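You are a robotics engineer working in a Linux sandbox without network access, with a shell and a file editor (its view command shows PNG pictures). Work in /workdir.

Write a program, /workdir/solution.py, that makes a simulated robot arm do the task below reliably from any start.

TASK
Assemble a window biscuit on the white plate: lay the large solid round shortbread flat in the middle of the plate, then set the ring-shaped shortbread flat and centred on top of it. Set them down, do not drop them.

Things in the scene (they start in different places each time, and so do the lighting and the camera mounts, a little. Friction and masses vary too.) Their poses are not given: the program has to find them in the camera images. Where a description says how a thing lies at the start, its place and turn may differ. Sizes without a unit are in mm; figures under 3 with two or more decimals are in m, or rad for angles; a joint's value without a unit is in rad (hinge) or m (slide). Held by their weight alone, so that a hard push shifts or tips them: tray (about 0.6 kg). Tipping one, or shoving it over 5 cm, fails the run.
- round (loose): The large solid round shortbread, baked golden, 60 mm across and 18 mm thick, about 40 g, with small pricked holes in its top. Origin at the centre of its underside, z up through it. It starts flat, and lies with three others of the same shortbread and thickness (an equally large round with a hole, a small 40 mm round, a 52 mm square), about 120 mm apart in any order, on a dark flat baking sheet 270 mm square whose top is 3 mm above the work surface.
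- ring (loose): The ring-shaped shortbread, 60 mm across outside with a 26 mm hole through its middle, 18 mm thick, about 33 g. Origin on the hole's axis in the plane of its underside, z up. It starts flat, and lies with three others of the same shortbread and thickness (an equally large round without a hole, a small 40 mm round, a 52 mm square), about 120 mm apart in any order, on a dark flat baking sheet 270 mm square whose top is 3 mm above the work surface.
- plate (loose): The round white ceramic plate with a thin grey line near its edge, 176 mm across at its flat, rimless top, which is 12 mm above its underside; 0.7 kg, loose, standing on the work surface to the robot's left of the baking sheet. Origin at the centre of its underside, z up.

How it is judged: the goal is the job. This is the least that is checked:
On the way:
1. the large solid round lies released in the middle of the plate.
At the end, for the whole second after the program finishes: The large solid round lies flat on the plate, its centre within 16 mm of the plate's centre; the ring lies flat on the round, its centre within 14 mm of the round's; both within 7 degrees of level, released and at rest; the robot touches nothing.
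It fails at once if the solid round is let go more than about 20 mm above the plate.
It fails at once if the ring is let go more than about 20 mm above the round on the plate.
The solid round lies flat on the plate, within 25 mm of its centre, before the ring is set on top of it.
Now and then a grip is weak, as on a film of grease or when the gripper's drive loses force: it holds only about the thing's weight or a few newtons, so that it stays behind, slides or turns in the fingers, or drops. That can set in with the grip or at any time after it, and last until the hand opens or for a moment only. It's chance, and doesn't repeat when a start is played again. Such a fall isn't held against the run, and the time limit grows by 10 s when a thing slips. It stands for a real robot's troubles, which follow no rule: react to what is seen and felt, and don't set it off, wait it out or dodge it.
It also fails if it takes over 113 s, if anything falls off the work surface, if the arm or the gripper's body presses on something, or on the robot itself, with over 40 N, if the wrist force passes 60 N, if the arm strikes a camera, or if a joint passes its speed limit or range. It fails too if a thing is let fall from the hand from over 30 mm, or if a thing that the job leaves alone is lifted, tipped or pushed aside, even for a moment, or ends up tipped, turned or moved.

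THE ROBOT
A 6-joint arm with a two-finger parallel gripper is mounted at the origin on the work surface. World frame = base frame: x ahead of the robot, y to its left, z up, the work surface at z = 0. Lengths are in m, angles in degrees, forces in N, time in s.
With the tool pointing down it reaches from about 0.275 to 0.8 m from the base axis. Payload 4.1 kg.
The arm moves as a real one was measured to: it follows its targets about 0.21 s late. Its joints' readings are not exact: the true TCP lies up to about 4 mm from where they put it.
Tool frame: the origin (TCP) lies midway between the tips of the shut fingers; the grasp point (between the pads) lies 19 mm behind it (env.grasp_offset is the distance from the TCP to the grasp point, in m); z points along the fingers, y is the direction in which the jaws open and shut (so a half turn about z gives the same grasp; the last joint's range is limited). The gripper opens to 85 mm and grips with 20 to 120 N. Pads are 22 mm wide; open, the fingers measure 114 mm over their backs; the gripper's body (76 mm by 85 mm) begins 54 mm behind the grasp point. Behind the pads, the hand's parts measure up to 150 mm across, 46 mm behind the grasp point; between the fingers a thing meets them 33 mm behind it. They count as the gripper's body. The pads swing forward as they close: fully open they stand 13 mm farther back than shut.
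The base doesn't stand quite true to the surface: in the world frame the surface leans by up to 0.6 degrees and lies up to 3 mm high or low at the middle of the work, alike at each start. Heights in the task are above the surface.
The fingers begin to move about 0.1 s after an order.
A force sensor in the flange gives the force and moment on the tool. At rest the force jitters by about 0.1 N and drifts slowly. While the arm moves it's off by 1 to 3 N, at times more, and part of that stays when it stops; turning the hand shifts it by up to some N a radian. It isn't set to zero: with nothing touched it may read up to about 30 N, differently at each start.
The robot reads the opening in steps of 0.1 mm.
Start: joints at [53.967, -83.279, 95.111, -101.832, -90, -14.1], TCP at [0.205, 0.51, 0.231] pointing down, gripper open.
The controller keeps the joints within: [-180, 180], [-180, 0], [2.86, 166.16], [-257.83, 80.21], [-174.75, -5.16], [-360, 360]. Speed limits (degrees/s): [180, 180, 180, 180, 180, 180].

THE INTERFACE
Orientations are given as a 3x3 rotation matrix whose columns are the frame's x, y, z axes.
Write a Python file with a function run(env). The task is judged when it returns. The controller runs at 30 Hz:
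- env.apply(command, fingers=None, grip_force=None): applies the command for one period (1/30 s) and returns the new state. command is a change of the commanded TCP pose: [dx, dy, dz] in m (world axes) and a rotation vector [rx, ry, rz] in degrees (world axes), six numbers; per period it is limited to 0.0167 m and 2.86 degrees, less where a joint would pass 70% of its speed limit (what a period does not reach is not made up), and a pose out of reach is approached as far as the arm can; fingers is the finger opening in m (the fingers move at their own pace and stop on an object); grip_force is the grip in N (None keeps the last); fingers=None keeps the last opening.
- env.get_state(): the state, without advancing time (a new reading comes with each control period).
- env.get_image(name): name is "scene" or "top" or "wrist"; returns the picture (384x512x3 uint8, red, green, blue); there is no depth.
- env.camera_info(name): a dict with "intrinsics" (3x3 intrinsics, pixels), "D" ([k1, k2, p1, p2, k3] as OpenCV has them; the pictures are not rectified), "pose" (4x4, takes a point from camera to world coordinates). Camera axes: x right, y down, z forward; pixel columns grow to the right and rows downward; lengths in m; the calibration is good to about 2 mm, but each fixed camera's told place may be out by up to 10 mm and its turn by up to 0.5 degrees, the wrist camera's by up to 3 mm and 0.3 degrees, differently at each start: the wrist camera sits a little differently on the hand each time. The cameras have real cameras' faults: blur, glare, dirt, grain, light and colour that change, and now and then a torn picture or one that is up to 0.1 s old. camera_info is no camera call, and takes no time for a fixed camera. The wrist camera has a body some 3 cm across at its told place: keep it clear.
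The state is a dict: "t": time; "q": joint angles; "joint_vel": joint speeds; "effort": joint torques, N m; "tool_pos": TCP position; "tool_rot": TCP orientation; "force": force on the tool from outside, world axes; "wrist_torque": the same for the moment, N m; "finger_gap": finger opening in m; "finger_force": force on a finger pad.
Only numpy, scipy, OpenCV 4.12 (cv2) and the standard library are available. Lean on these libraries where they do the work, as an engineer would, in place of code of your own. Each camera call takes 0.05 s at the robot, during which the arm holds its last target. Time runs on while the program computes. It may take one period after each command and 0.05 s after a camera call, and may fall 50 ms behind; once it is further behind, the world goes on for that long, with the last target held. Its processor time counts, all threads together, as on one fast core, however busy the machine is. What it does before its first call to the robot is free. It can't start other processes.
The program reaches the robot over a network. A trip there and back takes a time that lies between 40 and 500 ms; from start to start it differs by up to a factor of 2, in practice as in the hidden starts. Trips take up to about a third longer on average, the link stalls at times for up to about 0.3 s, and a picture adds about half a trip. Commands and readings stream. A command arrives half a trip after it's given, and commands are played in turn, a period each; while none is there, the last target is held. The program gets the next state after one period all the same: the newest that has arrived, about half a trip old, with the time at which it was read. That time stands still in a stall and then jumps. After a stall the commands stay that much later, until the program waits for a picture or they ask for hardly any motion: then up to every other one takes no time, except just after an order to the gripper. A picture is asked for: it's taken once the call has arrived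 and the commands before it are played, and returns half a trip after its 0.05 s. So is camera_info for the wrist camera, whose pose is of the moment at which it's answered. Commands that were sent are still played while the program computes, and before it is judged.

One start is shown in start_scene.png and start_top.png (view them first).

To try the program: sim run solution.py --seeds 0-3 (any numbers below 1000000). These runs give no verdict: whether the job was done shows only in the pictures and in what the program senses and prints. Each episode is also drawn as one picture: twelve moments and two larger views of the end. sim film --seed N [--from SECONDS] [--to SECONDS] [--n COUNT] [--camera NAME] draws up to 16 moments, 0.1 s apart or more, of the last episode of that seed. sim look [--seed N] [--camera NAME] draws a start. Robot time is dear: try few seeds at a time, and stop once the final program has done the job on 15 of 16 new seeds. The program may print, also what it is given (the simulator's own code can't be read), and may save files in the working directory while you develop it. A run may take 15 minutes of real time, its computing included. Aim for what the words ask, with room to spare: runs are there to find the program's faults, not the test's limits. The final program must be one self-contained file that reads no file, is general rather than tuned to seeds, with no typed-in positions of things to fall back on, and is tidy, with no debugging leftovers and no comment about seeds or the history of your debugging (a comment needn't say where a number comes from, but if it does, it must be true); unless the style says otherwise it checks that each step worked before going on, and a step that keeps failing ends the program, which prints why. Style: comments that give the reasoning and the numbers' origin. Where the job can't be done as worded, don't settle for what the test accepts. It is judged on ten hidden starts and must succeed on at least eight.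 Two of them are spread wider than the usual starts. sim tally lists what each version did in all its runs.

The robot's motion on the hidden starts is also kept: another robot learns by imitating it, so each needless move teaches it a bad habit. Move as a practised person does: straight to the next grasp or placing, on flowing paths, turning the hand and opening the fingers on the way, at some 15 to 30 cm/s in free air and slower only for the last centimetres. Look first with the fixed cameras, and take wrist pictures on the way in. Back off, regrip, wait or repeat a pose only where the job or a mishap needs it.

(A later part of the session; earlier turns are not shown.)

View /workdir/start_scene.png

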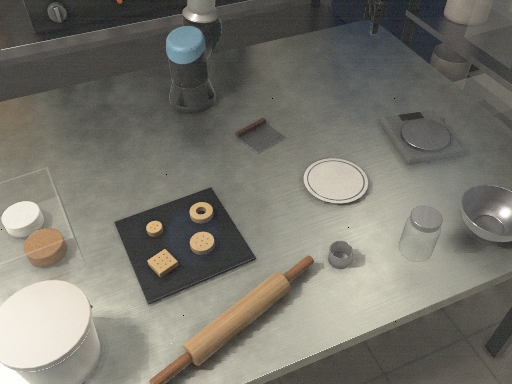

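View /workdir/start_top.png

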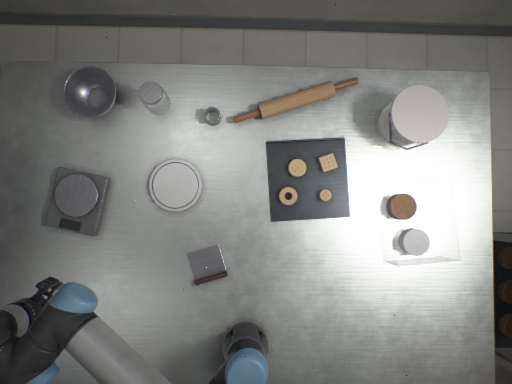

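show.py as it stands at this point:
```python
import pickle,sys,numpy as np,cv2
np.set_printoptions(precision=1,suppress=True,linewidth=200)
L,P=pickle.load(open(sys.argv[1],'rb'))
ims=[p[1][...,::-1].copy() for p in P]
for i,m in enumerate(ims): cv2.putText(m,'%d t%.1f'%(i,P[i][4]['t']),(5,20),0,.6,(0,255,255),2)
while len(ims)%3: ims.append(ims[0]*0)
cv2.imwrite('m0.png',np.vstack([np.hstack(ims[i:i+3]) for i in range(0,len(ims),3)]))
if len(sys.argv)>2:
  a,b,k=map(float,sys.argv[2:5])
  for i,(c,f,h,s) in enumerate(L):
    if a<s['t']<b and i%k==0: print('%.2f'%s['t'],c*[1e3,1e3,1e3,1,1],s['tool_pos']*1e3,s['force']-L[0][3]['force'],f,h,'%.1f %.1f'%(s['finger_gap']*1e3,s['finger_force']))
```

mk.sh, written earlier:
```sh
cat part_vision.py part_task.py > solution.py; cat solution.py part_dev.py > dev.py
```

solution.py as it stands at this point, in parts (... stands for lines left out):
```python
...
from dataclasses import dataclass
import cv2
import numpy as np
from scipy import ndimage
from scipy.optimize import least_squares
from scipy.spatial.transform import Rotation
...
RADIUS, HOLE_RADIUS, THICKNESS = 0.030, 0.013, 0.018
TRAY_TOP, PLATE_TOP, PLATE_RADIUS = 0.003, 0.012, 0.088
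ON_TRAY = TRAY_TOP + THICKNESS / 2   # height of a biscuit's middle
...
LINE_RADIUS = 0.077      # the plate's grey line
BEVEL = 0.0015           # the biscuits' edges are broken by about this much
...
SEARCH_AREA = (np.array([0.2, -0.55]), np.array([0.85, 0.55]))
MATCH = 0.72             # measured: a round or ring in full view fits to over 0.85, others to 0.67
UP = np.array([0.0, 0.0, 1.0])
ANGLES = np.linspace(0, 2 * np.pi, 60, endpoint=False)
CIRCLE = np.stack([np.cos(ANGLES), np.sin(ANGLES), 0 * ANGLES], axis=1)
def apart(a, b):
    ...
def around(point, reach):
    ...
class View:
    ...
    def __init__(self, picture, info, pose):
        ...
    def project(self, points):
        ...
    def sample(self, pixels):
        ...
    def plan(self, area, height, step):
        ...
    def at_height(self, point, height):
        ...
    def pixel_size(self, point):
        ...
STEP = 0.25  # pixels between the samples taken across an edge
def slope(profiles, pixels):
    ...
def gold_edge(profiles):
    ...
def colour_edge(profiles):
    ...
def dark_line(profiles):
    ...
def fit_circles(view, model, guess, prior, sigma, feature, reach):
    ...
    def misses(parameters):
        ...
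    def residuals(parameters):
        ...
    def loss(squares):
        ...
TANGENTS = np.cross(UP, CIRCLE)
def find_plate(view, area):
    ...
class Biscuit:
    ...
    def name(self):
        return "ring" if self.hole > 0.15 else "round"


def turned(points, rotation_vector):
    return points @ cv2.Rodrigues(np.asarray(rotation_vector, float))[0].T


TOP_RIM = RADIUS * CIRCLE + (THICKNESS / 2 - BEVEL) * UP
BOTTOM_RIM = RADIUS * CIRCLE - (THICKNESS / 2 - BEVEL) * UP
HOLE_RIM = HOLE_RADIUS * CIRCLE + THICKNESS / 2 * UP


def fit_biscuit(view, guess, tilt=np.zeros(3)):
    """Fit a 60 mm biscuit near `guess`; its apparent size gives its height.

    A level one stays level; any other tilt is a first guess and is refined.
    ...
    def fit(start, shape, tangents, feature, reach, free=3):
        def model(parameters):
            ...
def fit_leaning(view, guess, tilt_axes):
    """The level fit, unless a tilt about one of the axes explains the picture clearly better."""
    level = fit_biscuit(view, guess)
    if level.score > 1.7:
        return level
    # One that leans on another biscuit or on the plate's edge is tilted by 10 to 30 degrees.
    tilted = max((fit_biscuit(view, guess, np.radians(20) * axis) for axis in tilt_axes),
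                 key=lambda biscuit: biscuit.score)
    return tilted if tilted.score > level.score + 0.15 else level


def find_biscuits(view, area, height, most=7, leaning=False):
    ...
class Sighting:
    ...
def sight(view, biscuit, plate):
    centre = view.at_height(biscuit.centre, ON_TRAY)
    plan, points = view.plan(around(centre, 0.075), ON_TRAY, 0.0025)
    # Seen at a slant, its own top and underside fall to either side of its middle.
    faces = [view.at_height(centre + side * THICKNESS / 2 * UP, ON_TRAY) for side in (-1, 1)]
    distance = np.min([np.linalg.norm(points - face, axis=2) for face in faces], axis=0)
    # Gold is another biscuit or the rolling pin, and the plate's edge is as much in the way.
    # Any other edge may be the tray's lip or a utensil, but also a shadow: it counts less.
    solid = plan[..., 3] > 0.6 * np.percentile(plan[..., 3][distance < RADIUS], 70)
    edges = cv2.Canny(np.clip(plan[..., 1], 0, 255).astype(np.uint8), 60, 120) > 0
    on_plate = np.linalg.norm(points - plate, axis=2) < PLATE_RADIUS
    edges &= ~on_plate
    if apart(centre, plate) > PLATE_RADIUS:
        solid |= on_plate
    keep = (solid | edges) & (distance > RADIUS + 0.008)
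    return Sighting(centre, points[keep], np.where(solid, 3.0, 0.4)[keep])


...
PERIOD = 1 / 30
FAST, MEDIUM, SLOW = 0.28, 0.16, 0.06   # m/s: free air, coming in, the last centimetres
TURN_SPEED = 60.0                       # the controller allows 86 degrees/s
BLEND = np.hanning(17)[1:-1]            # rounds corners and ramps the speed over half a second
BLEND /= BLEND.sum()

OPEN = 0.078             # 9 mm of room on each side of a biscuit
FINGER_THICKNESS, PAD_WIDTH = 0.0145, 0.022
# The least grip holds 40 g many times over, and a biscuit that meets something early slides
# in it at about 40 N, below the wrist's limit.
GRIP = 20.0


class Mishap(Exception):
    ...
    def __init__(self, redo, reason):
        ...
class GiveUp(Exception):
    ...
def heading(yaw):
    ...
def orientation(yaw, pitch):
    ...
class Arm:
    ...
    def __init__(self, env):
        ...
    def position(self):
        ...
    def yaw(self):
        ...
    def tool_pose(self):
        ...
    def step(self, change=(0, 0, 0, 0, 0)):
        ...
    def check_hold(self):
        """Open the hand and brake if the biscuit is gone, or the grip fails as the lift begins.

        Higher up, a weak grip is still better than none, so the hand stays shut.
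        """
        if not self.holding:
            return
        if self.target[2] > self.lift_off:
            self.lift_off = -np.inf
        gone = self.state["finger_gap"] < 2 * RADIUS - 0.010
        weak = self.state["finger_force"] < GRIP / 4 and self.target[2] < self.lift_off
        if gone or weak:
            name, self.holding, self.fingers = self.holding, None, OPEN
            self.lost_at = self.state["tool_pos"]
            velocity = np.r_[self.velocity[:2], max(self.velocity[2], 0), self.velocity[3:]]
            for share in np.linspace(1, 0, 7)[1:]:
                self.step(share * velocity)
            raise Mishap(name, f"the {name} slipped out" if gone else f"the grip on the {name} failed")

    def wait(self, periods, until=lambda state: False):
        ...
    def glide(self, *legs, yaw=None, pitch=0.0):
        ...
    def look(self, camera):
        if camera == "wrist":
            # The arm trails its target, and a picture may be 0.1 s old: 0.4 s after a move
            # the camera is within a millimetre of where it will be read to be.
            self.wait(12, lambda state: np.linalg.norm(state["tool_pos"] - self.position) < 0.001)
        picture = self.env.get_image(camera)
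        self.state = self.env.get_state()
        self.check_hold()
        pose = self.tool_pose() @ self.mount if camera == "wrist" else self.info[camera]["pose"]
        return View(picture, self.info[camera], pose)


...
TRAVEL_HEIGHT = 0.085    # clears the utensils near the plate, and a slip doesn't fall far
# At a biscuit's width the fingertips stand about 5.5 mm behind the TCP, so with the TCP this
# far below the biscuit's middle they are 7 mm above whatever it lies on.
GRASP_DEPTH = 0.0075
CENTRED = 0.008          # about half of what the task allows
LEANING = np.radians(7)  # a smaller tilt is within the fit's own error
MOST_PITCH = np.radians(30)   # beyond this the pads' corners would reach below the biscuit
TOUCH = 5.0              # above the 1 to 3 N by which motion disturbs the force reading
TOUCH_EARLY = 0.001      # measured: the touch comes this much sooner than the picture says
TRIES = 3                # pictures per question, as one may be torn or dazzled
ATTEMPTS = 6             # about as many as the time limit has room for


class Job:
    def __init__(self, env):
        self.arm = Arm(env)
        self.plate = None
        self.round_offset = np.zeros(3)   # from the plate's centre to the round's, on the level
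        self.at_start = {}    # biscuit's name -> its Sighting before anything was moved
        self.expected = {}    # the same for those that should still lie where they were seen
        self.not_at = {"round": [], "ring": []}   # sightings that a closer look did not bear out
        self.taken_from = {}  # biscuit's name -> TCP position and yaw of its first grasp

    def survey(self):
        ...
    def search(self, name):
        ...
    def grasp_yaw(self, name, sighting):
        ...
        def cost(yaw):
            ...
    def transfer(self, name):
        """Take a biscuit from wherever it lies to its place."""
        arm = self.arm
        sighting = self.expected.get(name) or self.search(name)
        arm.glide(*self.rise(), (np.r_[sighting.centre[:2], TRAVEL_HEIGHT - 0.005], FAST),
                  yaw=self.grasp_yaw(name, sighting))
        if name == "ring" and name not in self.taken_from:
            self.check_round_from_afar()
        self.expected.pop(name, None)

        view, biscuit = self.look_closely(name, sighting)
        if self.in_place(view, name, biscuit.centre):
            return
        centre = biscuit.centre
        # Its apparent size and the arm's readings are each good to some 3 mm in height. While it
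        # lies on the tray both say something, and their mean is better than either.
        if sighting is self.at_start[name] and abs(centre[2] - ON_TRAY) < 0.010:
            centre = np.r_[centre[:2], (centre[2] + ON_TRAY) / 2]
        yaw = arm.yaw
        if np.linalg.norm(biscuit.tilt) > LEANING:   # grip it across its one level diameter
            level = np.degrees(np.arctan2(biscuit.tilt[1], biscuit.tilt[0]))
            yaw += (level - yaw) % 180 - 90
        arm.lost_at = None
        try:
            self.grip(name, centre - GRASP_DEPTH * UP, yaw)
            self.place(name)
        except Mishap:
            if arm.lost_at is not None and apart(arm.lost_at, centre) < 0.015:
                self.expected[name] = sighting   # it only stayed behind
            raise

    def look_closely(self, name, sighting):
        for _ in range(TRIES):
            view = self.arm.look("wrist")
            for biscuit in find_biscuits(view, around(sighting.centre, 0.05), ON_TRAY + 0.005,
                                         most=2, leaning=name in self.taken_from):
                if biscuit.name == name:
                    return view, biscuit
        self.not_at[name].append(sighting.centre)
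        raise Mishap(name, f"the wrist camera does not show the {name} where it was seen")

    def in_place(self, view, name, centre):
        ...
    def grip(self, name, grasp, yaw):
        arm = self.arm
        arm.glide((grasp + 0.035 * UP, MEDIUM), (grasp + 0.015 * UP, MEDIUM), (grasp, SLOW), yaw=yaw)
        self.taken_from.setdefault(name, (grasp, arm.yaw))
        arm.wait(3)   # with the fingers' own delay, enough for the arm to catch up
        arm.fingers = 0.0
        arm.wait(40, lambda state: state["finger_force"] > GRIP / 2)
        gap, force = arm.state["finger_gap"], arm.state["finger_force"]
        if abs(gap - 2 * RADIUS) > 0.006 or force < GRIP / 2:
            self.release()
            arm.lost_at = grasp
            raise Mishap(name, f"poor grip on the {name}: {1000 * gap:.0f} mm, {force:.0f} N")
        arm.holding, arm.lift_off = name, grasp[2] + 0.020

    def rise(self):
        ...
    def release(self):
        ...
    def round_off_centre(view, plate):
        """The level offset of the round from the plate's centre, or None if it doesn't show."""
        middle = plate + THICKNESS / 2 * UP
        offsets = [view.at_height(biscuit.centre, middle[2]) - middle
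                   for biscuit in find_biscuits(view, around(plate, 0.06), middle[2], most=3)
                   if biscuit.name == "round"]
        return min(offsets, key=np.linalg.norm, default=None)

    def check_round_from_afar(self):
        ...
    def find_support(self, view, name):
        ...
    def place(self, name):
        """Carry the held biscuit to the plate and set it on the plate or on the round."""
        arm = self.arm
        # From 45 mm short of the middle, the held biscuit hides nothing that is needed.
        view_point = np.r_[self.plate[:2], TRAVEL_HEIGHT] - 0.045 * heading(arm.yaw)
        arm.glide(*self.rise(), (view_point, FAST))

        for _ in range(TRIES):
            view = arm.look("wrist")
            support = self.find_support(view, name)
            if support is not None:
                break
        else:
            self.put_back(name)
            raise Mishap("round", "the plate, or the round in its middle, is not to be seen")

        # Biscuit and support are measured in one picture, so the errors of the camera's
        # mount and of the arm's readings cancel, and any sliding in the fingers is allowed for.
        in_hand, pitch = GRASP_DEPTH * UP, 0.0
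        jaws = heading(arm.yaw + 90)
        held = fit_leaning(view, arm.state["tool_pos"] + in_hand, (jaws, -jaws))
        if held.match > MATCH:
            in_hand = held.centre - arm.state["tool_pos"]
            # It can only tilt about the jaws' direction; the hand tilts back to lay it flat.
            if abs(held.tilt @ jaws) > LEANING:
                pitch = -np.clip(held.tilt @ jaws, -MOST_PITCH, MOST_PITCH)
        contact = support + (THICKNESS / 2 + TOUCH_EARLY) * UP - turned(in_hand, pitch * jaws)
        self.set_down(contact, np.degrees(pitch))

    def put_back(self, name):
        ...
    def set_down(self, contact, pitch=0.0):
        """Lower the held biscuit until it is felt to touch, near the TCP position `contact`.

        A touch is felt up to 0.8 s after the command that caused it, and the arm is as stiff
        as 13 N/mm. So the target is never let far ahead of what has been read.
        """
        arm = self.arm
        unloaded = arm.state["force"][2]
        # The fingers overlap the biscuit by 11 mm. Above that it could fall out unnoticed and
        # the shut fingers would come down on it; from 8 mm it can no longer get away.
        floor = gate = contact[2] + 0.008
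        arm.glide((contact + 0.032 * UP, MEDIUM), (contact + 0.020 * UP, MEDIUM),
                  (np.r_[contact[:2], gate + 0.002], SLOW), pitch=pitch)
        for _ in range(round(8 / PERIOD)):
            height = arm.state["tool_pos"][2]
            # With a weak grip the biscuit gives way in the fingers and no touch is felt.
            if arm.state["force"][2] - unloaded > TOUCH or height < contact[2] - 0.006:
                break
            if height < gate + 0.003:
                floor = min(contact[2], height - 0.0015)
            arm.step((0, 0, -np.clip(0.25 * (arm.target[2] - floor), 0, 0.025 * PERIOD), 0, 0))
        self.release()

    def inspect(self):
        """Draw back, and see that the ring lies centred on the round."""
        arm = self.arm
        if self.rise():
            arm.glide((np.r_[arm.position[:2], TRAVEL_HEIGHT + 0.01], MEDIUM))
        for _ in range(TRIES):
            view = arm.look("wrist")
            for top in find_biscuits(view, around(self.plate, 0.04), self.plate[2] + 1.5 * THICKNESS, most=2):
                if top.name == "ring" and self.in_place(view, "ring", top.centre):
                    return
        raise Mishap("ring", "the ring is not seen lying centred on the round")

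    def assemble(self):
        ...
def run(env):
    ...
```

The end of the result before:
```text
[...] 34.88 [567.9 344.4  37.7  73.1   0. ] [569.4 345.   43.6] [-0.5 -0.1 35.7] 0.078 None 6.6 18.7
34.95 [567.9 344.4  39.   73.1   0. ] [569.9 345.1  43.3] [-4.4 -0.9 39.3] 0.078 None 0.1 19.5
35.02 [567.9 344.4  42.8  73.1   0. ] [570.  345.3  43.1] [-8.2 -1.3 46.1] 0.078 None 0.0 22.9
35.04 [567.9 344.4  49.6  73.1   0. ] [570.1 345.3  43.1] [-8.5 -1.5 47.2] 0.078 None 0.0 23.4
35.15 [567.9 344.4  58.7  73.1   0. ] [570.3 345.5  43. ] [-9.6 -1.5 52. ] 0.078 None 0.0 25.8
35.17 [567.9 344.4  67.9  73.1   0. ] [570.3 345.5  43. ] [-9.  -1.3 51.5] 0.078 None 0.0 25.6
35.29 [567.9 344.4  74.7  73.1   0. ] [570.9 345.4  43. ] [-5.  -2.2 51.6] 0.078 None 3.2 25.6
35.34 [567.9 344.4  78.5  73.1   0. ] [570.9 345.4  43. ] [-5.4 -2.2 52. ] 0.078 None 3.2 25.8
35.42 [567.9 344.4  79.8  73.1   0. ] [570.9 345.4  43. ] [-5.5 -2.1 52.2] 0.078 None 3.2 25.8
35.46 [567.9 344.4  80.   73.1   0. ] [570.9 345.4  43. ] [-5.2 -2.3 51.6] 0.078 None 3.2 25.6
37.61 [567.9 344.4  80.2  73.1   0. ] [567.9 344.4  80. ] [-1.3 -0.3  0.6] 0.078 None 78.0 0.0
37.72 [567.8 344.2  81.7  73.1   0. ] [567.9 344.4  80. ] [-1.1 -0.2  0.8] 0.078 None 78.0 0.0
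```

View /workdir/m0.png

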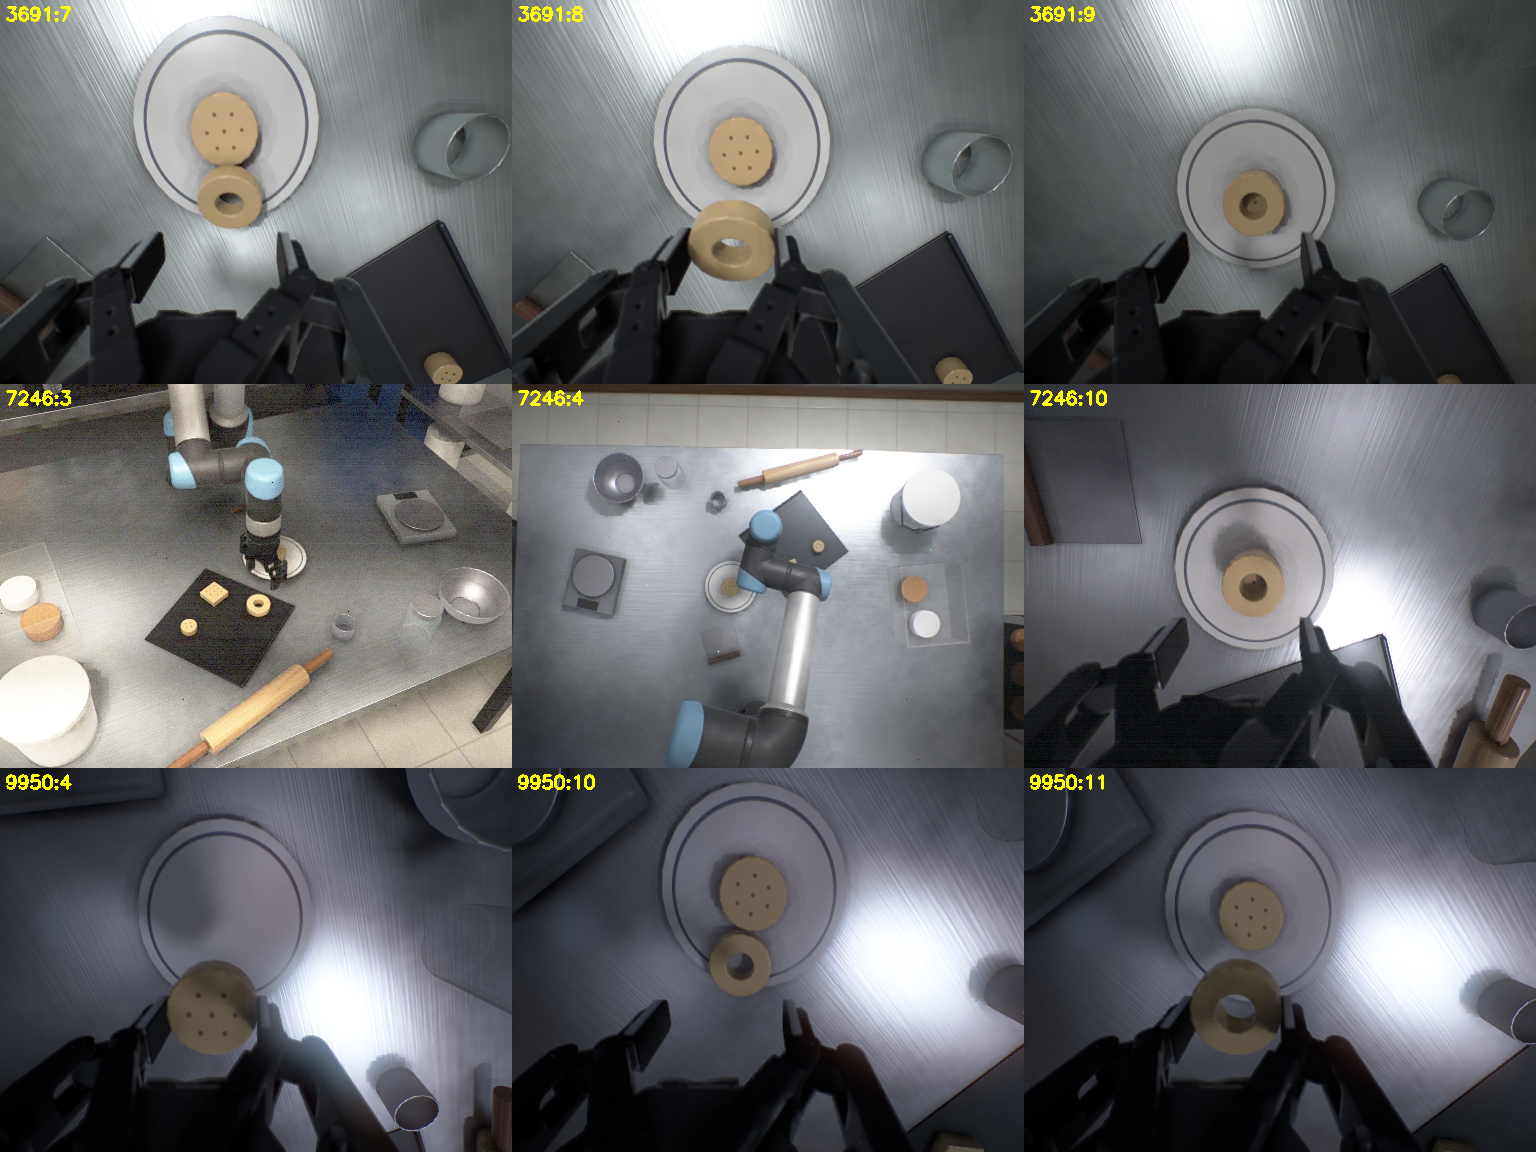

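```bash
cd /workdir; python3 show.py data/r_218273691.pkl 24 35 5; python3 - <<'E'
from solution import *
import pickle
for f,i in (('218273691',8),('218267246',9),('218359950',4),('218359950',11),('217954944',13)):
    L,P=pickle.load(open(f'data/r_{f}.pkl','rb')); c,im,info,pose,st=P[i]; v=View(im,info,pose)
    y=st['tool_rot'][:,1]*[1,1,0]
    for t in (0,.35,-.35):
        b=fit_biscuit(v,st['tool_pos']+.0075*UP,t*y); print(f,t,((b.centre-st['tool_pos'])@st['tool_rot']*1e3).round(1),np.degrees(b.tilt@st['tool_rot']).round(1),b.match,b.score)
E
```

```text
24.64 [518.1 162.7  77.8  68.    0. ] [517.7 162.3  80. ] [-0.2  0.1 -0. ] 0.078 None 78.0 0.0
24.80 [519.8 165.1  63.5  67.7   0. ] [517.7 162.3  80. ] [-0.4  0.3 -0.2] 0.078 None 78.0 0.0
24.97 [521.3 167.1  41.5  67.4   0. ] [517.8 162.4  79.7] [0.2 0.8 0.4] 0.078 None 78.0 0.0
25.12 [521.5 167.3  27.1  67.4   0. ] [518.5 163.1  75.5] [1.  0.4 1.1] 0.078 None 78.0 0.0
25.31 [521.5 167.3  20.5  67.4   0. ] [520.2 165.4  59.7] [0.5 0.4 0.7] 0.078 None 78.0 0.0
25.48 [521.5 167.3  19.1  67.4   0. ] [521.2 166.8  42.1] [1.2 0.  0.8] 0.078 None 78.0 0.0
25.63 [521.5 167.3  19.1  67.4   0. ] [521.4 167.2  29.4] [ 0.9 -0.6  0.3] 0.0 None 78.0 0.0
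25.81 [521.5 167.3  19.1  67.4   0. ] [521.4 167.3  22. ] [ 0.4 -0.6  0.9] 0.0 None 78.0 0.0
25.98 [521.5 167.3  19.1  67.4   0. ] [521.4 167.3  19.8] [0.3 0.7 0.3] 0.0 None 78.0 0.0
26.14 [521.5 167.3  19.1  67.4   0. ] [521.6 167.3  19.4] [-0.5  0.1  5.1] 0.0 None 59.8 20.6
26.30 [521.5 167.3  22.   67.4   0. ] [521.6 167.3  19.4] [-0.2  0.4  4.9] 0.0 ring 59.8 20.7
26.47 [521.5 167.4  40.8  67.4   0. ] [521.5 167.3  19.2] [0.6 0.7 1.1] 0.0 ring 60.5 8.6
26.64 [521.5 171.   69.5  67.4   0. ] [521.4 167.3  19.4] [0.3 0.9 0.1] 0.0 ring 60.5 8.2
26.78 [521.7 179.   83.6  67.4   0. ] [521.3 167.3  23.3] [-0.3  0.2 -1. ] 0.0 ring 58.1 8.0
26.89 [521.7 181.3  85.   67.4   0. ] [521.3 167.4  32.7] [ 0.9  0.4 -1.1] 0.0 ring 58.1 8.0
27.14 [521.7 181.3  85.   67.4   0. ] [522.  172.2  67.2] [0.1 0.2 1.1] 0.0 ring 58.1 8.0
27.31 [521.7 181.3  85.   67.4   0. ] [521.9 176.7  79.1] [ 0.9  0.4 -0.6] 0.0 ring 58.1 8.0
28.06 [521.9 181.7  84.8  67.4   0.2] [521.7 181.3  85. ] [0.9 0.4 0.2] 0.0 ring 58.1 8.4
28.24 [525.1 189.2  81.   67.4   3. ] [521.7 181.3  85. ] [0.2 0.2 0.5] 0.0 ring 58.1 8.4
28.40 [533.  208.   70.8  67.4  10. ] [521.7 181.3  85. ] [0.2 0.7 0.4] 0.0 ring 58.1 8.4
28.58 [539.4 223.1  56.1  67.4  15.7] [522.4 182.8  84.1] [-0.2  0.1  0.6] 0.0 ring 58.1 8.4
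28.74 [540.8 226.5  43.7  67.4  17. ] [526.  190.8  79.9] [ 0.3 -1.4 -0.8] 0.0 ring 58.1 8.4
28.92 [540.8 226.5  40.1  67.4  17. ] [533.3 207.6  69.6] [1.3 0.5 0.7] 0.0 ring 58.1 8.4
29.08 [540.8 226.5  39.   67.4  17. ] [538.5 220.4  56.1] [1.4 2.2 0.6] 0.0 ring 58.1 8.4
29.25 [540.8 226.5  38.1  67.4  17. ] [540.2 225.1  45.5] [ 1.3  1.8 -0.5] 0.0 ring 58.1 8.4
29.41 [540.8 226.5  37.9  67.4  17. ] [540.6 226.2  41.3] [ 1.4  1.7 -0.1] 0.0 ring 58.1 8.4
29.57 [540.8 226.5  34.6  67.4  17. ] [540.8 226.4  39.4] [ 1.6  1.4 -0.4] 0.0 ring 58.1 8.4
29.73 [540.8 226.5  31.2  67.4  17. ] [540.8 226.5  38.4] [ 1.3  1.4 -0.3] 0.0 ring 58.1 8.4
29.92 [540.8 226.5  30.2  67.4  17. ] [540.9 226.5  37.4] [ 0.9  1.9 -0.1] 0.0 ring 58.1 8.4
30.08 [540.8 226.5  29.9  67.4  17. ] [540.8 226.5  34.3] [ 0.7  1.5 -0.5] 0.0 ring 58.1 8.4
30.24 [540.8 226.5  29.9  67.4  17. ] [540.8 226.5  31.7] [1.2 1.4 0.2] 0.0 ring 58.1 8.4
30.41 [540.8 226.5  29.5  67.4  17. ] [540.8 226.5  30.5] [ 1.2  1.3 -0.1] 0.0 ring 58.1 8.4
30.57 [540.8 226.5  28.9  67.4  17. ] [540.8 226.5  30. ] [1.  1.6 0.3] 0.0 ring 58.1 8.4
30.74 [540.8 226.5  28.5  67.4  17. ] [540.8 226.5  29.9] [ 1.3  1.2 -0.1] 0.0 ring 58.1 8.4
30.91 [540.8 226.5  28.3  67.4  17. ] [540.9 226.5  29.5] [1.1 1.4 1.1] 0.0 ring 58.1 8.6
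31.08 [540.8 226.5  27.9  67.4  17. ] [540.9 226.5  29. ] [1.1 1.1 1.3] 0.0 ring 58.1 8.8
31.25 [540.8 226.5  27.4  67.4  17. ] [540.9 226.5  28.6] [1.  1.3 1.5] 0.0 ring 58.1 8.9
31.40 [540.8 226.5  27.1  67.4  17. ] [540.9 226.5  28.3] [0.9 1.2 1.3] 0.0 ring 58.1 9.0
31.57 [540.8 226.5  26.7  67.4  17. ] [540.9 226.5  27.9] [0.7 0.9 1.4] 0.0 ring 58.1 9.1
31.75 [540.8 226.5  26.3  67.4  17. ] [540.9 226.5  27.5] [1.3 1.6 1.3] 0.0 ring 58.1 8.9
31.92 [540.8 226.5  25.9  67.4  17. ] [540.9 226.5  27.1] [1.1 1.5 1.5] 0.0 ring 58.1 8.4
32.08 [540.8 226.5  25.6  67.4  17. ] [540.9 226.5  26.8] [1.3 1.  1.6] 0.0 ring 58.1 8.4
32.22 [540.8 226.5  25.2  67.4  17. ] [540.9 226.5  26.4] [1.1 0.8 1.5] 0.0 ring 58.1 8.4
32.42 [540.8 226.5  24.8  67.4  17. ] [540.9 226.5  26. ] [1.7 1.3 2. ] 0.0 ring 58.1 8.4
32.57 [540.8 226.5  24.4  67.4  17. ] [540.9 226.5  25.7] [1.6 1.8 2.3] 0.0 ring 58.1 8.4
32.73 [540.8 226.5  24.1  67.4  17. ] [540.9 226.5  25.3] [1.3 1.6 2. ] 0.0 ring 58.1 8.4
32.91 [540.8 226.5  23.7  67.4  17. ] [540.9 226.5  24.9] [1.5 1.1 1.5] 0.0 ring 58.1 8.4
33.07 [540.8 226.5  23.3  67.4  17. ] [540.9 226.5  24.5] [1.5 1.5 2. ] 0.0 ring 58.3 8.4
33.25 [540.8 226.5  22.9  67.4  17. ] [540.9 226.5  24.1] [1.4 1.7 1.7] 0.0 ring 58.3 8.4
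33.41 [540.8 226.5  22.6  67.4  17. ] [540.9 226.5  23.8] [1.2 1.4 1.6] 0.078 None 58.3 8.4
33.56 [540.8 226.5  22.6  67.4  17. ] [540.9 226.5  23.4] [1.2 1.5 1.6] 0.078 None 58.3 8.4
33.74 [540.8 226.5  23.1  67.4  16.9] [540.9 226.5  23. ] [1.1 1.7 1.9] 0.078 None 58.3 8.4
33.91 [540.8 226.5  31.6  67.4  14.9] [540.8 226.5  22.7] [1.1 1.7 0.6] 0.078 None 75.6 0.0
34.08 [540.8 226.5  53.7  67.4   9.7] [540.8 226.5  22.7] [1.3 1.6 0.5] 0.078 None 78.0 0.0
34.23 [540.8 226.5  78.4  67.4   3.9] [540.8 226.5  24.1] [ 1.   1.8 -0.1] 0.078 None 78.0 0.0
34.40 [540.8 226.5  92.8  67.4   0.5] [540.7 226.6  33.6] [ 1.4  0.9 -0.1] 0.078 None 78.0 0.0
34.58 [540.8 226.5  95.   67.4  -0. ] [540.8 226.5  53.8] [ 2.1  1.2 -0.2] 0.078 None 78.0 0.0
34.75 [540.8 226.5  95.   67.4  -0. ] [541.  226.4  76.6] [ 0.   0.5 -0.3] 0.078 None 78.0 0.0
34.91 [540.8 226.5  95.   67.4  -0. ] [541.  226.3  89.3] [0.4 0.1 0.6] 0.078 None 78.0 0.0
218273691 0 [-2.3  0.6 -1.6] [0. 0. 0.] 0.65 0.8066265060240965
218273691 0.35 [-4.5  0.5 -6.2] [-0.1 17.  -0. ] 0.9666666666666667 1.5248062015503876
218273691 -0.35 [-3.  -0.4 -1.3] [ 4.2 -8.3  0. ] 0.6333333333333333 1.0222222222222221
218267246 0 [-5.5 -0.9  4.2] [0. 0. 0.] 0.7166666666666667 1.0299196787148595
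218267246 0.35 [-1.  -0.1 -7.3] [-1.3 19.2 -0. ] 0.9333333333333333 1.4980392156862745
218267246 -0.35 [-6.9  0.9  6.5] [ -1.4 -23.7   0. ] 0.5 0.8333333333333333
218359950 0 [-1.  -4.4 -7.6] [0. 0. 0.] 0.8666666666666667 1.3544715447154472
218359950 0.35 [ -2.2  -3.7 -10.4] [-0.3 21.9 -0. ] 0.48333333333333334 0.8321705426356589
218359950 -0.35 [ 1.  -3.4 -5.6] [  3.2 -20.3   0. ] 0.85 1.4472222222222222
218359950 0 [  3.3  -3.3 -12.5] [0. 0. 0.] 0.9833333333333333 1.6339357429718875
218359950 0.35 [  0.2  -1.8 -14.8] [ 1.2 18.7 -0. ] 0.5833333333333334 0.9127450980392158
218359950 -0.35 [ 3.1 -3.1 -8.8] [  4.  -19.2   0. ] 0.95 1.5194444444444444
217954944 0 [ 1.8 -1.1 -4.7] [0. 0. 0.] 0.7666666666666667 1.0437751004016065
217954944 0.35 [-0.1 -0.5 -7.1] [ 1.4 12.6 -0. ] 0.9833333333333333 1.5362745098039214
217954944 -0.35 [ 0.3 -1.2 -3.3] [  6.5 -10.9   0. ] 0.6666666666666666 1.0972222222222223
```

```bash
cd /workdir; python3 - <<'E'
def rep(a,b):
    global s
    assert s.count(a)==1,(s.count(a),a); s=s.replace(a,b)
s=open('part_vision.py').read()
rep("    return tilted if tilted.score > level.score + 0.15 else level","    return tilted if tilted.score > level.score + 0.15 and tilted.match > level.match + 0.08 else level")
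rep('''        return "ring" if self.hole > 0.15 else "round"
''','''        return "ring" if self.hole > 0.17 else "round"

    def could_be(self, name):
        """Measured: a round in the hand's shadow reaches 0.13, a lying ring stays over 0.2."""
        return self.hole > 0.14 if name == "ring" else self.hole < 0.22
''')
open('part_vision.py','w').write(s)
s=open('part_task.py').read()
rep('''FINGER_THICKNESS, PAD_WIDTH''','''# Only a little narrower than a biscuit: fingers that lose it and shut further also swing forward.
SHUT = 0.051
FINGER_THICKNESS, PAD_WIDTH''')
rep("arm.fingers = 0.0","arm.fingers = SHUT")
rep('self.state["finger_gap"] < 2 * RADIUS - 0.010','self.state["finger_gap"] < SHUT + 0.003')
rep("abs(gap - 2 * RADIUS) > 0.006","abs(gap - 2 * RADIUS) > 0.005")
rep("TOUCH_EARLY = 0.001      # measured: the touch comes this much sooner than the picture says\n","")
rep("(THICKNESS / 2 + TOUCH_EARLY) * UP","THICKNESS / 2 * UP")
rep("from 8 mm it can no longer get away.","from 9 mm it can no longer get away.")
rep("contact[2] + 0.008","contact[2] + 0.009")
rep('''            # With a weak grip the biscuit gives way in the fingers and no touch is felt.
            if arm.state["force"][2] - unloaded > TOUCH or height < contact[2] - 0.006:
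''','''            # In a weak grip the biscuit gives way and no touch is felt; the picture must do.
            lowest = contact[2] - (0.002 if arm.state["finger_force"] < GRIP / 2 else 0.006)
            if arm.state["force"][2] - unloaded > TOUCH or height < lowest:
''')
rep('''        pose = self.tool_pose() @ self.mount if camera == "wrist" else self.info[camera]["pose"]
        return View(picture, self.info[camera], pose)
''','''        if camera != "wrist":
            return View(picture, self.info[camera], self.info[camera]["pose"])
        # At the edge of its reach the controller drops part of a move; go on from where the arm is.
        if np.linalg.norm(self.state["tool_pos"] - self.position) > 0.004:
            self.target[:3] = self.state["tool_pos"]
        return View(picture, self.info[camera], self.tool_pose() @ self.mount)
''')
rep('''            for biscuit in find_biscuits(view, around(sighting.centre, 0.05), ON_TRAY + 0.005,
                                         most=2, leaning=name in self.taken_from):
                if biscuit.name == name:
                    return view, biscuit
''','''            found = find_biscuits(view, around(sighting.centre, 0.05), ON_TRAY + 0.005,
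                                  most=3, leaning=name in self.taken_from)
            found = [biscuit for biscuit in found if biscuit.could_be(name)]
            if found:
                return view, min(found, key=lambda biscuit: apart(biscuit.centre, sighting.centre))
''')
rep('''                   if biscuit.name == "round"]''','''                   if biscuit.could_be("round")]''')
rep('''if top.name == "ring" and''','''if top.could_be("ring") and''')
rep('''        if name == "ring" and name not in self.taken_from:
            self.check_round_from_afar()
''','''        if name == "ring" and self.round_unchecked:
            self.round_unchecked = False
            self.check_round_from_afar()
''')
rep('''            self.place(name)
        except''','''            self.place(name)
            self.round_unchecked = name == "round"
        except''')
rep('''        self.at_start = {} ''','''        self.round_unchecked = False      # it has been set down and not been looked at since
        self.at_start = {} ''')
open('part_task.py','w').write(s)
E
sh mk.sh; sed -n '/^@dataclass$/,$p' solution.py | sed -n '/class Sighting/,$p'; awk 'length>105' solution.py
(cat dev.py part_inject.py; echo "PLAN={'round':.008,'ring':.008}") > inj2.py
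sim run inj2.py --seeds 16;sim run dev.py --seeds 4
```

```text
class Sighting:
    """Roughly where a biscuit lies, and the points around it that the fingers should avoid."""
    centre: np.ndarray
    points: np.ndarray
    weights: np.ndarray


def sight(view, biscuit, plate):
    centre = view.at_height(biscuit.centre, ON_TRAY)
    plan, points = view.plan(around(centre, 0.075), ON_TRAY, 0.0025)
    # Seen at a slant, its own top and underside fall to either side of its middle.
    faces = [view.at_height(centre + side * THICKNESS / 2 * UP, ON_TRAY) for side in (-1, 1)]
    distance = np.min([np.linalg.norm(points - face, axis=2) for face in faces], axis=0)
    # Gold is another biscuit or the rolling pin, and the plate's edge is as much in the way.
    # Any other edge may be the tray's lip or a utensil, but also a shadow: it counts less.
    solid = plan[..., 3] > 0.6 * np.percentile(plan[..., 3][distance < RADIUS], 70)
    edges = cv2.Canny(np.clip(plan[..., 1], 0, 255).astype(np.uint8), 60, 120) > 0
    on_plate = np.linalg.norm(points - plate, axis=2) < PLATE_RADIUS
    edges &= ~on_plate
    if apart(centre, plate) > PLATE_RADIUS:
        solid |= on_plate
    keep = (solid | edges) & (distance > RADIUS + 0.008)
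    return Sighting(centre, points[keep], np.where(solid, 3.0, 0.4)[keep])


# ---------------------------------------------------------------------------- moving

PERIOD = 1 / 30
FAST, MEDIUM, SLOW = 0.28, 0.16, 0.06   # m/s: free air, coming in, the last centimetres
TURN_SPEED = 60.0                       # the controller allows 86 degrees/s
BLEND = np.hanning(17)[1:-1]            # rounds corners and ramps the speed over half a second
BLEND /= BLEND.sum()

OPEN = 0.078             # 9 mm of room on each side of a biscuit
# Only a little narrower than a biscuit: fingers that lose it and shut further also swing forward.
SHUT = 0.051
FINGER_THICKNESS, PAD_WIDTH = 0.0145, 0.022
# The least grip holds 40 g many times over, and a biscuit that meets something early slides
# in it at about 40 N, below the wrist's limit.
GRIP = 20.0


class Mishap(Exception):
    """A step did not work; the job goes on from picking up the biscuit named `redo`."""

    def __init__(self, redo, reason):
        super().__init__(reason)
        self.redo = redo


class GiveUp(Exception):
    """The job cannot go on."""


def heading(yaw):
    """The tool's x axis, which is the side the wrist camera is on."""
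    return np.array([np.cos(np.radians(yaw)), np.sin(np.radians(yaw)), 0.0])


def orientation(yaw, pitch):
    """The hand's turn about the vertical and then about the jaws' own direction."""
    return Rotation.from_euler("ZY", [yaw, pitch], degrees=True)


class Arm:
    """The arm with the hand pointing down; its target is (x, y, z, yaw, pitch)."""

    def __init__(self, env):
        self.env = env
        self.info = {name: env.camera_info(name) for name in ("top", "scene", "wrist")}
        self.state = env.get_state()
        # Knowing the mount saves a trip over the network for each later wrist picture.
        self.mount = np.linalg.inv(self.tool_pose()) @ self.info["wrist"]["pose"]
        x_axis = self.state["tool_rot"][:, 0]
        self.target = np.r_[self.state["tool_pos"], np.degrees(np.arctan2(x_axis[1], x_axis[0])), 0]
        self.home = self.target.copy()
        self.velocity = np.zeros(5)
        self.fingers = OPEN
        self.holding = None          # the name of the biscuit in the fingers
        self.lift_off = -np.inf      # up to this height it has hardly left the ground
        self.lost_at = None          # where the hand was when a biscuit last got away

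    @property
    def position(self):
        return self.target[:3].copy()

    @property
    def yaw(self):
        return self.target[3]

    def tool_pose(self):
        pose = np.eye(4)
        pose[:3, :3], pose[:3, 3] = self.state["tool_rot"], self.state["tool_pos"]
        return pose

    def step(self, change=(0, 0, 0, 0, 0)):
        self.velocity = np.array(change, float)
        before, self.target = self.target, self.target + self.velocity
        turn = orientation(*self.target[3:]) * orientation(*before[3:]).inv()
        self.state = self.env.apply([*change[:3], *turn.as_rotvec(degrees=True)], self.fingers, GRIP)
        self.check_hold()

    def check_hold(self):
        """Open the hand and brake if the biscuit is gone, or the grip fails as the lift begins.

        Higher up, a weak grip is still better than none, so the hand stays shut.
        """
        if not self.holding:
            return
        if self.target[2] > self.lift_off:
            self.lift_off = -np.inf
        gone = self.state["finger_gap"] < SHUT + 0.003
        weak = self.state["finger_force"] < GRIP / 4 and self.target[2] < self.lift_off
        if gone or weak:
            name, self.holding, self.fingers = self.holding, None, OPEN
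            self.lost_at = self.state["tool_pos"]
            velocity = np.r_[self.velocity[:2], max(self.velocity[2], 0), self.velocity[3:]]
            for share in np.linspace(1, 0, 7)[1:]:
                self.step(share * velocity)
            raise Mishap(name, f"the {name} slipped out" if gone else f"the grip on the {name} failed")

    def wait(self, periods, until=lambda state: False):
        for _ in range(periods):
            if until(self.state):
                return
            self.step()

    def glide(self, *legs, yaw=None, pitch=0.0):
        """Flow through (point, speed) legs with rounded corners, turning on the longest one."""
        moves = np.diff([self.position] + [point for point, _ in legs], axis=0)
        lengths = np.linalg.norm(moves, axis=1)
        whole_turn = np.array([self.yaw if yaw is None else yaw, pitch]) - self.target[3:]
        changes = []
        for i, (_, speed) in enumerate(legs):
            turn = whole_turn * (i == lengths.argmax())
            count = max(1, round(max(lengths[i] / speed, np.linalg.norm(turn) / TURN_SPEED) / PERIOD))
            changes += [np.r_[moves[i], turn] / count] * count
        for change in np.apply_along_axis(np.convolve, 0, np.array(changes), BLEND):
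            self.step(change)

    def look(self, camera):
        if camera == "wrist":
            # The arm trails its target, and a picture may be 0.1 s old: 0.4 s after a move
            # the camera is within a millimetre of where it will be read to be.
            self.wait(12, lambda state: np.linalg.norm(state["tool_pos"] - self.position) < 0.001)
        picture = self.env.get_image(camera)
        self.state = self.env.get_state()
        self.check_hold()
        if camera != "wrist":
            return View(picture, self.info[camera], self.info[camera]["pose"])
        # At the edge of its reach the controller drops part of a move; go on from where the arm is.
        if np.linalg.norm(self.state["tool_pos"] - self.position) > 0.004:
            self.target[:3] = self.state["tool_pos"]
        return View(picture, self.info[camera], self.tool_pose() @ self.mount)


# ---------------------------------------------------------------------------- the job

TRAVEL_HEIGHT = 0.085    # clears the utensils near the plate, and a slip doesn't fall far
# At a biscuit's width the fingertips stand about 5.5 mm behind the TCP, so with the TCP this
# far below the biscuit's middle they are 7 mm above whatever it lies on.
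GRASP_DEPTH = 0.0075
CENTRED = 0.008          # about half of what the task allows
LEANING = np.radians(7)  # a smaller tilt is within the fit's own error
MOST_PITCH = np.radians(30)   # beyond this the pads' corners would reach below the biscuit
TOUCH = 5.0              # above the 1 to 3 N by which motion disturbs the force reading
TRIES = 3                # pictures per question, as one may be torn or dazzled
ATTEMPTS = 6             # about as many as the time limit has room for


class Job:
    def __init__(self, env):
        self.arm = Arm(env)
        self.plate = None
        self.round_offset = np.zeros(3)   # from the plate's centre to the round's, on the level
        self.round_unchecked = False      # it has been set down and not been looked at since
        self.at_start = {}    # biscuit's name -> its Sighting before anything was moved
        self.expected = {}    # the same for those that should still lie where they were seen
        self.not_at = {"round": [], "ring": []}   # sightings that a closer look did not bear out
        self.taken_from = {}  # biscuit's name -> TCP position and yaw of its first grasp

    def survey(self):
        """Find the plate and both biscuits to about 2 cm with the fixed cameras."""
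        for camera in ("top", "scene") * TRIES:
            view = self.arm.look(camera)
            if self.plate is None:
                plate = find_plate(view, SEARCH_AREA)
                if plate is None:
                    continue
                self.plate = view.at_height(plate, PLATE_TOP)
            for biscuit in find_biscuits(view, SEARCH_AREA, ON_TRAY):
                self.at_start.setdefault(biscuit.name, sight(view, biscuit, self.plate))
            if len(self.at_start) == 2:
                self.expected = dict(self.at_start)
                return
        raise GiveUp("the fixed cameras do not show the plate, the round and the ring")

    def search(self, name):
        """Find a biscuit that got away; the arm only clears the view if it has to."""
        arm = self.arm
        for attempt, camera in enumerate(("scene", "wrist", "top", "top", "scene")):
            if camera == "wrist":
                spot = arm.position if arm.lost_at is None else arm.lost_at
                arm.glide(*self.rise(), (np.r_[spot[:2], TRAVEL_HEIGHT + 0.02], FAST))
            elif attempt == 3:
                arm.glide((arm.position + 0.08 * UP, FAST), (arm.home[:3], FAST), yaw=arm.home[3])
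            elif self.rise():
                arm.glide(*self.rise())
            view = arm.look(camera)
            area = around(arm.position, 0.18) if camera == "wrist" else SEARCH_AREA
            for leaning in (False, True):   # the search for a leaning one takes a second
                for biscuit in find_biscuits(view, area, ON_TRAY, most=10, leaning=leaning):
                    sighting = sight(view, biscuit, self.plate)
                    if biscuit.name == name and all(
                            apart(sighting.centre, spot) > 0.01 for spot in self.not_at[name]):
                        return sighting
        raise GiveUp(f"the {name} is nowhere to be seen lying flat or leaning")

    def grasp_yaw(self, name, sighting):
        """The jaws' direction that keeps the fingers clear for the least turn of the hand."""
        weights = sighting.weights
        if name == "ring" and sighting is self.at_start[name]:   # the round has left since
            gone = np.linalg.norm(sighting.points - self.at_start["round"].centre, axis=1) < RADIUS + 0.008
            weights = np.where(gone, 0, weights)
        offsets = sighting.points - sighting.centre

        def cost(yaw):
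            along = np.abs(offsets @ heading(yaw)) - PAD_WIDTH / 2
            across = np.abs(offsets @ heading(yaw + 90)) - OPEN / 2 - FINGER_THICKNESS
            room = np.hypot(np.maximum(along, 0), np.maximum(across, 0))
            return weights @ np.maximum(1 - room / 0.012, 0) + abs(yaw - self.arm.yaw) / 10

        return min(self.arm.home[3] + np.arange(-90, 91, 5), key=cost)

    def transfer(self, name):
        """Take a biscuit from wherever it lies to its place."""
        arm = self.arm
        sighting = self.expected.get(name) or self.search(name)
        arm.glide(*self.rise(), (np.r_[sighting.centre[:2], TRAVEL_HEIGHT - 0.005], FAST),
                  yaw=self.grasp_yaw(name, sighting))
        if name == "ring" and self.round_unchecked:
            self.round_unchecked = False
            self.check_round_from_afar()
        self.expected.pop(name, None)

        view, biscuit = self.look_closely(name, sighting)
        if self.in_place(view, name, biscuit.centre):
            return
        centre = biscuit.centre
        # Its apparent size and the arm's readings are each good to some 3 mm in height. While it
        # lies on the tray both say something, and their mean is better than either.
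        if sighting is self.at_start[name] and abs(centre[2] - ON_TRAY) < 0.010:
            centre = np.r_[centre[:2], (centre[2] + ON_TRAY) / 2]
        yaw = arm.yaw
        if np.linalg.norm(biscuit.tilt) > LEANING:   # grip it across its one level diameter
            level = np.degrees(np.arctan2(biscuit.tilt[1], biscuit.tilt[0]))
            yaw += (level - yaw) % 180 - 90
        arm.lost_at = None
        try:
            self.grip(name, centre - GRASP_DEPTH * UP, yaw)
            self.place(name)
            self.round_unchecked = name == "round"
        except Mishap:
            if arm.lost_at is not None and apart(arm.lost_at, centre) < 0.015:
                self.expected[name] = sighting   # it only stayed behind
            raise

    def look_closely(self, name, sighting):
        for _ in range(TRIES):
            view = self.arm.look("wrist")
            found = find_biscuits(view, around(sighting.centre, 0.05), ON_TRAY + 0.005,
                                  most=3, leaning=name in self.taken_from)
            found = [biscuit for biscuit in found if biscuit.could_be(name)]
            if found:
                return view, min(found, key=lambda biscuit: apart(biscuit.centre, sighting.centre))
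        self.not_at[name].append(sighting.centre)
        raise Mishap(name, f"the wrist camera does not show the {name} where it was seen")

    def in_place(self, view, name, centre):
        """Whether a biscuit seen by the wrist camera lies where it belongs."""
        if apart(centre, self.plate) > RADIUS:
            return False
        plate = find_plate(view, around(self.plate, 0.13))
        if plate is None:
            return False
        goal = plate + THICKNESS / 2 * UP
        if name == "ring":
            goal += self.round_offset + THICKNESS * UP
        return apart(centre, goal) < CENTRED and abs(centre[2] - goal[2]) < THICKNESS / 2

    def grip(self, name, grasp, yaw):
        arm = self.arm
        arm.glide((grasp + 0.035 * UP, MEDIUM), (grasp + 0.015 * UP, MEDIUM), (grasp, SLOW), yaw=yaw)
        self.taken_from.setdefault(name, (grasp, arm.yaw))
        arm.wait(3)   # with the fingers' own delay, enough for the arm to catch up
        arm.fingers = SHUT
        arm.wait(40, lambda state: state["finger_force"] > GRIP / 2)
        gap, force = arm.state["finger_gap"], arm.state["finger_force"]
        if abs(gap - 2 * RADIUS) > 0.005 or force < GRIP / 2:
            self.release()
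            arm.lost_at = grasp
            raise Mishap(name, f"poor grip on the {name}: {1000 * gap:.0f} mm, {force:.0f} N")
        arm.holding, arm.lift_off = name, grasp[2] + 0.020

    def rise(self):
        """The leg, if one is needed, that lifts the hand clear before it travels."""
        position = self.arm.position
        if position[2] > TRAVEL_HEIGHT - 0.015:
            return []
        return [(np.r_[position[:2], TRAVEL_HEIGHT - 0.005], 1.3 * MEDIUM)]

    def release(self):
        self.arm.holding, self.arm.fingers = None, OPEN
        self.arm.wait(8)   # the fingers start 0.1 s late and take about as long again

    @staticmethod
    def round_off_centre(view, plate):
        """The level offset of the round from the plate's centre, or None if it doesn't show."""
        middle = plate + THICKNESS / 2 * UP
        offsets = [view.at_height(biscuit.centre, middle[2]) - middle
                   for biscuit in find_biscuits(view, around(plate, 0.06), middle[2], most=3)
                   if biscuit.could_be("round")]
        return min(offsets, key=np.linalg.norm, default=None)

    def check_round_from_afar(self):
        """Before taking the ring, see with a fixed camera that the round lies where it was put.

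        Should the arm hide it from both, the wrist picture on the way to the plate decides.
        """
        for camera in ("scene", "top"):
            view = self.arm.look(camera)
            plate = find_plate(view, around(self.plate, 0.13))
            offset = None if plate is None else self.round_off_centre(view, plate)
            if offset is not None:
                if np.linalg.norm(offset) > CENTRED + 0.002:
                    raise Mishap("round", "the round does not lie in the middle of the plate")
                return

    def find_support(self, view, name):
        """The middle of the face that the biscuit is to lie on, or None if it is not in order."""
        plate = find_plate(view, around(self.plate, 0.13))
        if plate is None:
            return None
        self.plate = plate
        if name == "round":
            return plate
        offset = self.round_off_centre(view, plate)
        if offset is None or np.linalg.norm(offset) > CENTRED + 0.002:
            return None
        self.round_offset = offset
        return plate + offset + THICKNESS * UP

    def place(self, name):
        """Carry the held biscuit to the plate and set it on the plate or on the round."""
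        arm = self.arm
        # From 45 mm short of the middle, the held biscuit hides nothing that is needed.
        view_point = np.r_[self.plate[:2], TRAVEL_HEIGHT] - 0.045 * heading(arm.yaw)
        arm.glide(*self.rise(), (view_point, FAST))

        for _ in range(TRIES):
            view = arm.look("wrist")
            support = self.find_support(view, name)
            if support is not None:
                break
        else:
            self.put_back(name)
            raise Mishap("round", "the plate, or the round in its middle, is not to be seen")

        # Biscuit and support are measured in one picture, so the errors of the camera's
        # mount and of the arm's readings cancel, and any sliding in the fingers is allowed for.
        in_hand, pitch = GRASP_DEPTH * UP, 0.0
        jaws = heading(arm.yaw + 90)
        held = fit_leaning(view, arm.state["tool_pos"] + in_hand, (jaws, -jaws))
        if held.match > MATCH:
            in_hand = held.centre - arm.state["tool_pos"]
            # It can only tilt about the jaws' direction; the hand tilts back to lay it flat.
            if abs(held.tilt @ jaws) > LEANING:
                pitch = -np.clip(held.tilt @ jaws, -MOST_PITCH, MOST_PITCH)
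        contact = support + THICKNESS / 2 * UP - turned(in_hand, pitch * jaws)
        self.set_down(contact, np.degrees(pitch))

    def put_back(self, name):
        """Free the hand by laying the biscuit where it first lay on the tray."""
        grasp, yaw = self.taken_from[name]
        self.arm.glide((np.r_[grasp[:2], TRAVEL_HEIGHT], FAST), yaw=yaw)
        self.arm.wait(20)   # until the force that is read is that of the arm at rest
        self.set_down(grasp)
        self.expected[name] = self.at_start[name]

    def set_down(self, contact, pitch=0.0):
        """Lower the held biscuit until it is felt to touch, near the TCP position `contact`.

        A touch is felt up to 0.8 s after the command that caused it, and the arm is as stiff
        as 13 N/mm. So the target is never let far ahead of what has been read.
        """
        arm = self.arm
        unloaded = arm.state["force"][2]
        # The fingers overlap the biscuit by 11 mm. Above that it could fall out unnoticed and
        # the shut fingers would come down on it; from 9 mm it can no longer get away.
        floor = gate = contact[2] + 0.009
        arm.glide((contact + 0.032 * UP, MEDIUM), (contact + 0.020 * UP, MEDIUM),
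                  (np.r_[contact[:2], gate + 0.002], SLOW), pitch=pitch)
        for _ in range(round(8 / PERIOD)):
            height = arm.state["tool_pos"][2]
            # In a weak grip the biscuit gives way and no touch is felt; the picture must do.
            lowest = contact[2] - (0.002 if arm.state["finger_force"] < GRIP / 2 else 0.006)
            if arm.state["force"][2] - unloaded > TOUCH or height < lowest:
                break
            if height < gate + 0.003:
                floor = min(contact[2], height - 0.0015)
            arm.step((0, 0, -np.clip(0.25 * (arm.target[2] - floor), 0, 0.025 * PERIOD), 0, 0))
        self.release()

    def inspect(self):
        """Draw back, and see that the ring lies centred on the round."""
        arm = self.arm
        if self.rise():
            arm.glide((np.r_[arm.position[:2], TRAVEL_HEIGHT + 0.01], MEDIUM))
        for _ in range(TRIES):
            view = arm.look("wrist")
            for top in find_biscuits(view, around(self.plate, 0.04), self.plate[2] + 1.5 * THICKNESS, most=2):
                if top.could_be("ring") and self.in_place(view, "ring", top.centre):
                    return
        raise Mishap("ring", "the ring is not seen lying centred on the round")

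    def assemble(self):
        self.survey()
        redo = "round"
        for _ in range(ATTEMPTS):
            try:
                if redo == "round":
                    self.transfer("round")
                self.transfer("ring")
                self.inspect()
                return
            except Mishap as mishap:
                print(f"{self.arm.state['t']:.1f} s: {mishap}")
                redo = mishap.redo
        raise GiveUp(f"all {ATTEMPTS} attempts went wrong")


def run(env):
    job = Job(env)
    try:
        job.assemble()
        print("Done: the ring lies centred on the round, in the middle of the plate.")
    except GiveUp as reason:
        print(f"Stopped: {reason}.")
        if job.rise():
            job.arm.glide(*job.rise())
    spots = np.array([HOLE_RIM - margin, HOLE_RIM + margin, TOP_RIM - 1.5 * margin, outline + 1.5 * margin])
            gone = np.linalg.norm(sighting.points - self.at_start["round"].centre, axis=1) < RADIUS + 0.008
            for top in find_biscuits(view, around(self.plate, 0.04), self.plate[2] + 1.5 * THICKNESS, most=2):
seed 16: ran (44.33 s, 4.29 s of it while the program computed)
  peaks (forces smoothed over 0.04 s; joint_speed as a share of its limit): {'wrist_N': 32.84, 'joint_speed': 0.22}
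  printed:
         pic 0 top ring [ 415.7 -133.1   14.4] m1.00 h0.71 t0 | round [483.7   1.2  11.8] m0.73 h0.03 t0
         pic 1 wrist round [485.8   7.    9.1] m1.00 h0.03 t0
    INJECT round 0.0075234885783901735 [ 0.4136  0.2494  0.0462 68.0674  0.    ]
    10.8 s: the round slipped out
         pic 3 scene ring [ 427.1 -116.5    7.5] m1.00 h0.57 t0 | round [426.5 254.4  13.3] m0.88 h0.01 t0
         pic 4 wrist round [417.1 242.4  16.5] m0.98 h0.04 t0
      set_down round pred 11.2 got 9.2 cmd 7.9 F 5.1 t 17.7-21.9 pitch 0 yaw 68 roff [0. 0.]
         pic 6 scene round [424.  270.2  12.1] m0.78 h0.02 t0
         pic 7 wrist ring [ 418.5 -126.3   11.1] m1.00 h0.61 t0
         pic 8 wrist round [416.7 258.1  15.4] m0.98 h0.06 t0
    INJECT ring 0.0055630057857731134 [ 0.4159  0.2513  0.0627 68.0674  0.    ]
    32.4 s: the ring slipped out
         pic 9 scene 
         pic 9 scene 
         pic 10 wrist 
         pic 10 wrist 
         pic 11 top 
         pic 11 top 
         pic 12 top 
         pic 12 top 
         pic 13 scene 
         pic 13 scene 
    Stopped: the ring is nowhere to be seen lying flat or leaning.
    data/r_218521351.pkl
seed 16 drawn, picture: /workdir/pics/film_21_16.png
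1 run
seed 4: ran (31.47 s, 0.33 s of it while the program computed)
  peaks (forces smoothed over 0.04 s; joint_speed as a share of its limit): {'wrist_N': 11.8, 'joint_speed': 0.18}
  printed:
         pic 0 top round [633.3  10.9   9.2] m1.00 h0.01 t0 | ring [631.  -82.3   5.9] m1.00 h0.70 t0
         pic 1 wrist round [638.5  11.    6.4] m1.00 h0.02 t0
      set_down round pred 8.9 got 9.8 cmd 8.7 F 5.3 t 9.9-12.8 pitch 0 yaw 68 roff [0. 0.]
         pic 3 scene round [539.3 249.6  16.3] m0.98 h0.02 t0
         pic 4 wrist ring [636.1 -81.8   6.8] m1.00 h0.69 t0
         pic 5 wrist round [552.3 245.4  14. ] m0.98 h0.02 t0
      set_down ring pred 26.3 got 22.1 cmd 20.7 F 5.6 t 21.6-27.5 pitch 0 yaw 68 roff [0.506  1.0536]
         pic 6 wrist ring [551.8 246.2  32.6] m0.98 h0.46 t0
    Done: the ring lies centred on the round, in the middle of the plate.
    data/r_218580774.pkl
seed 4 drawn, picture: /workdir/pics/film_22_4.png
1 run
```

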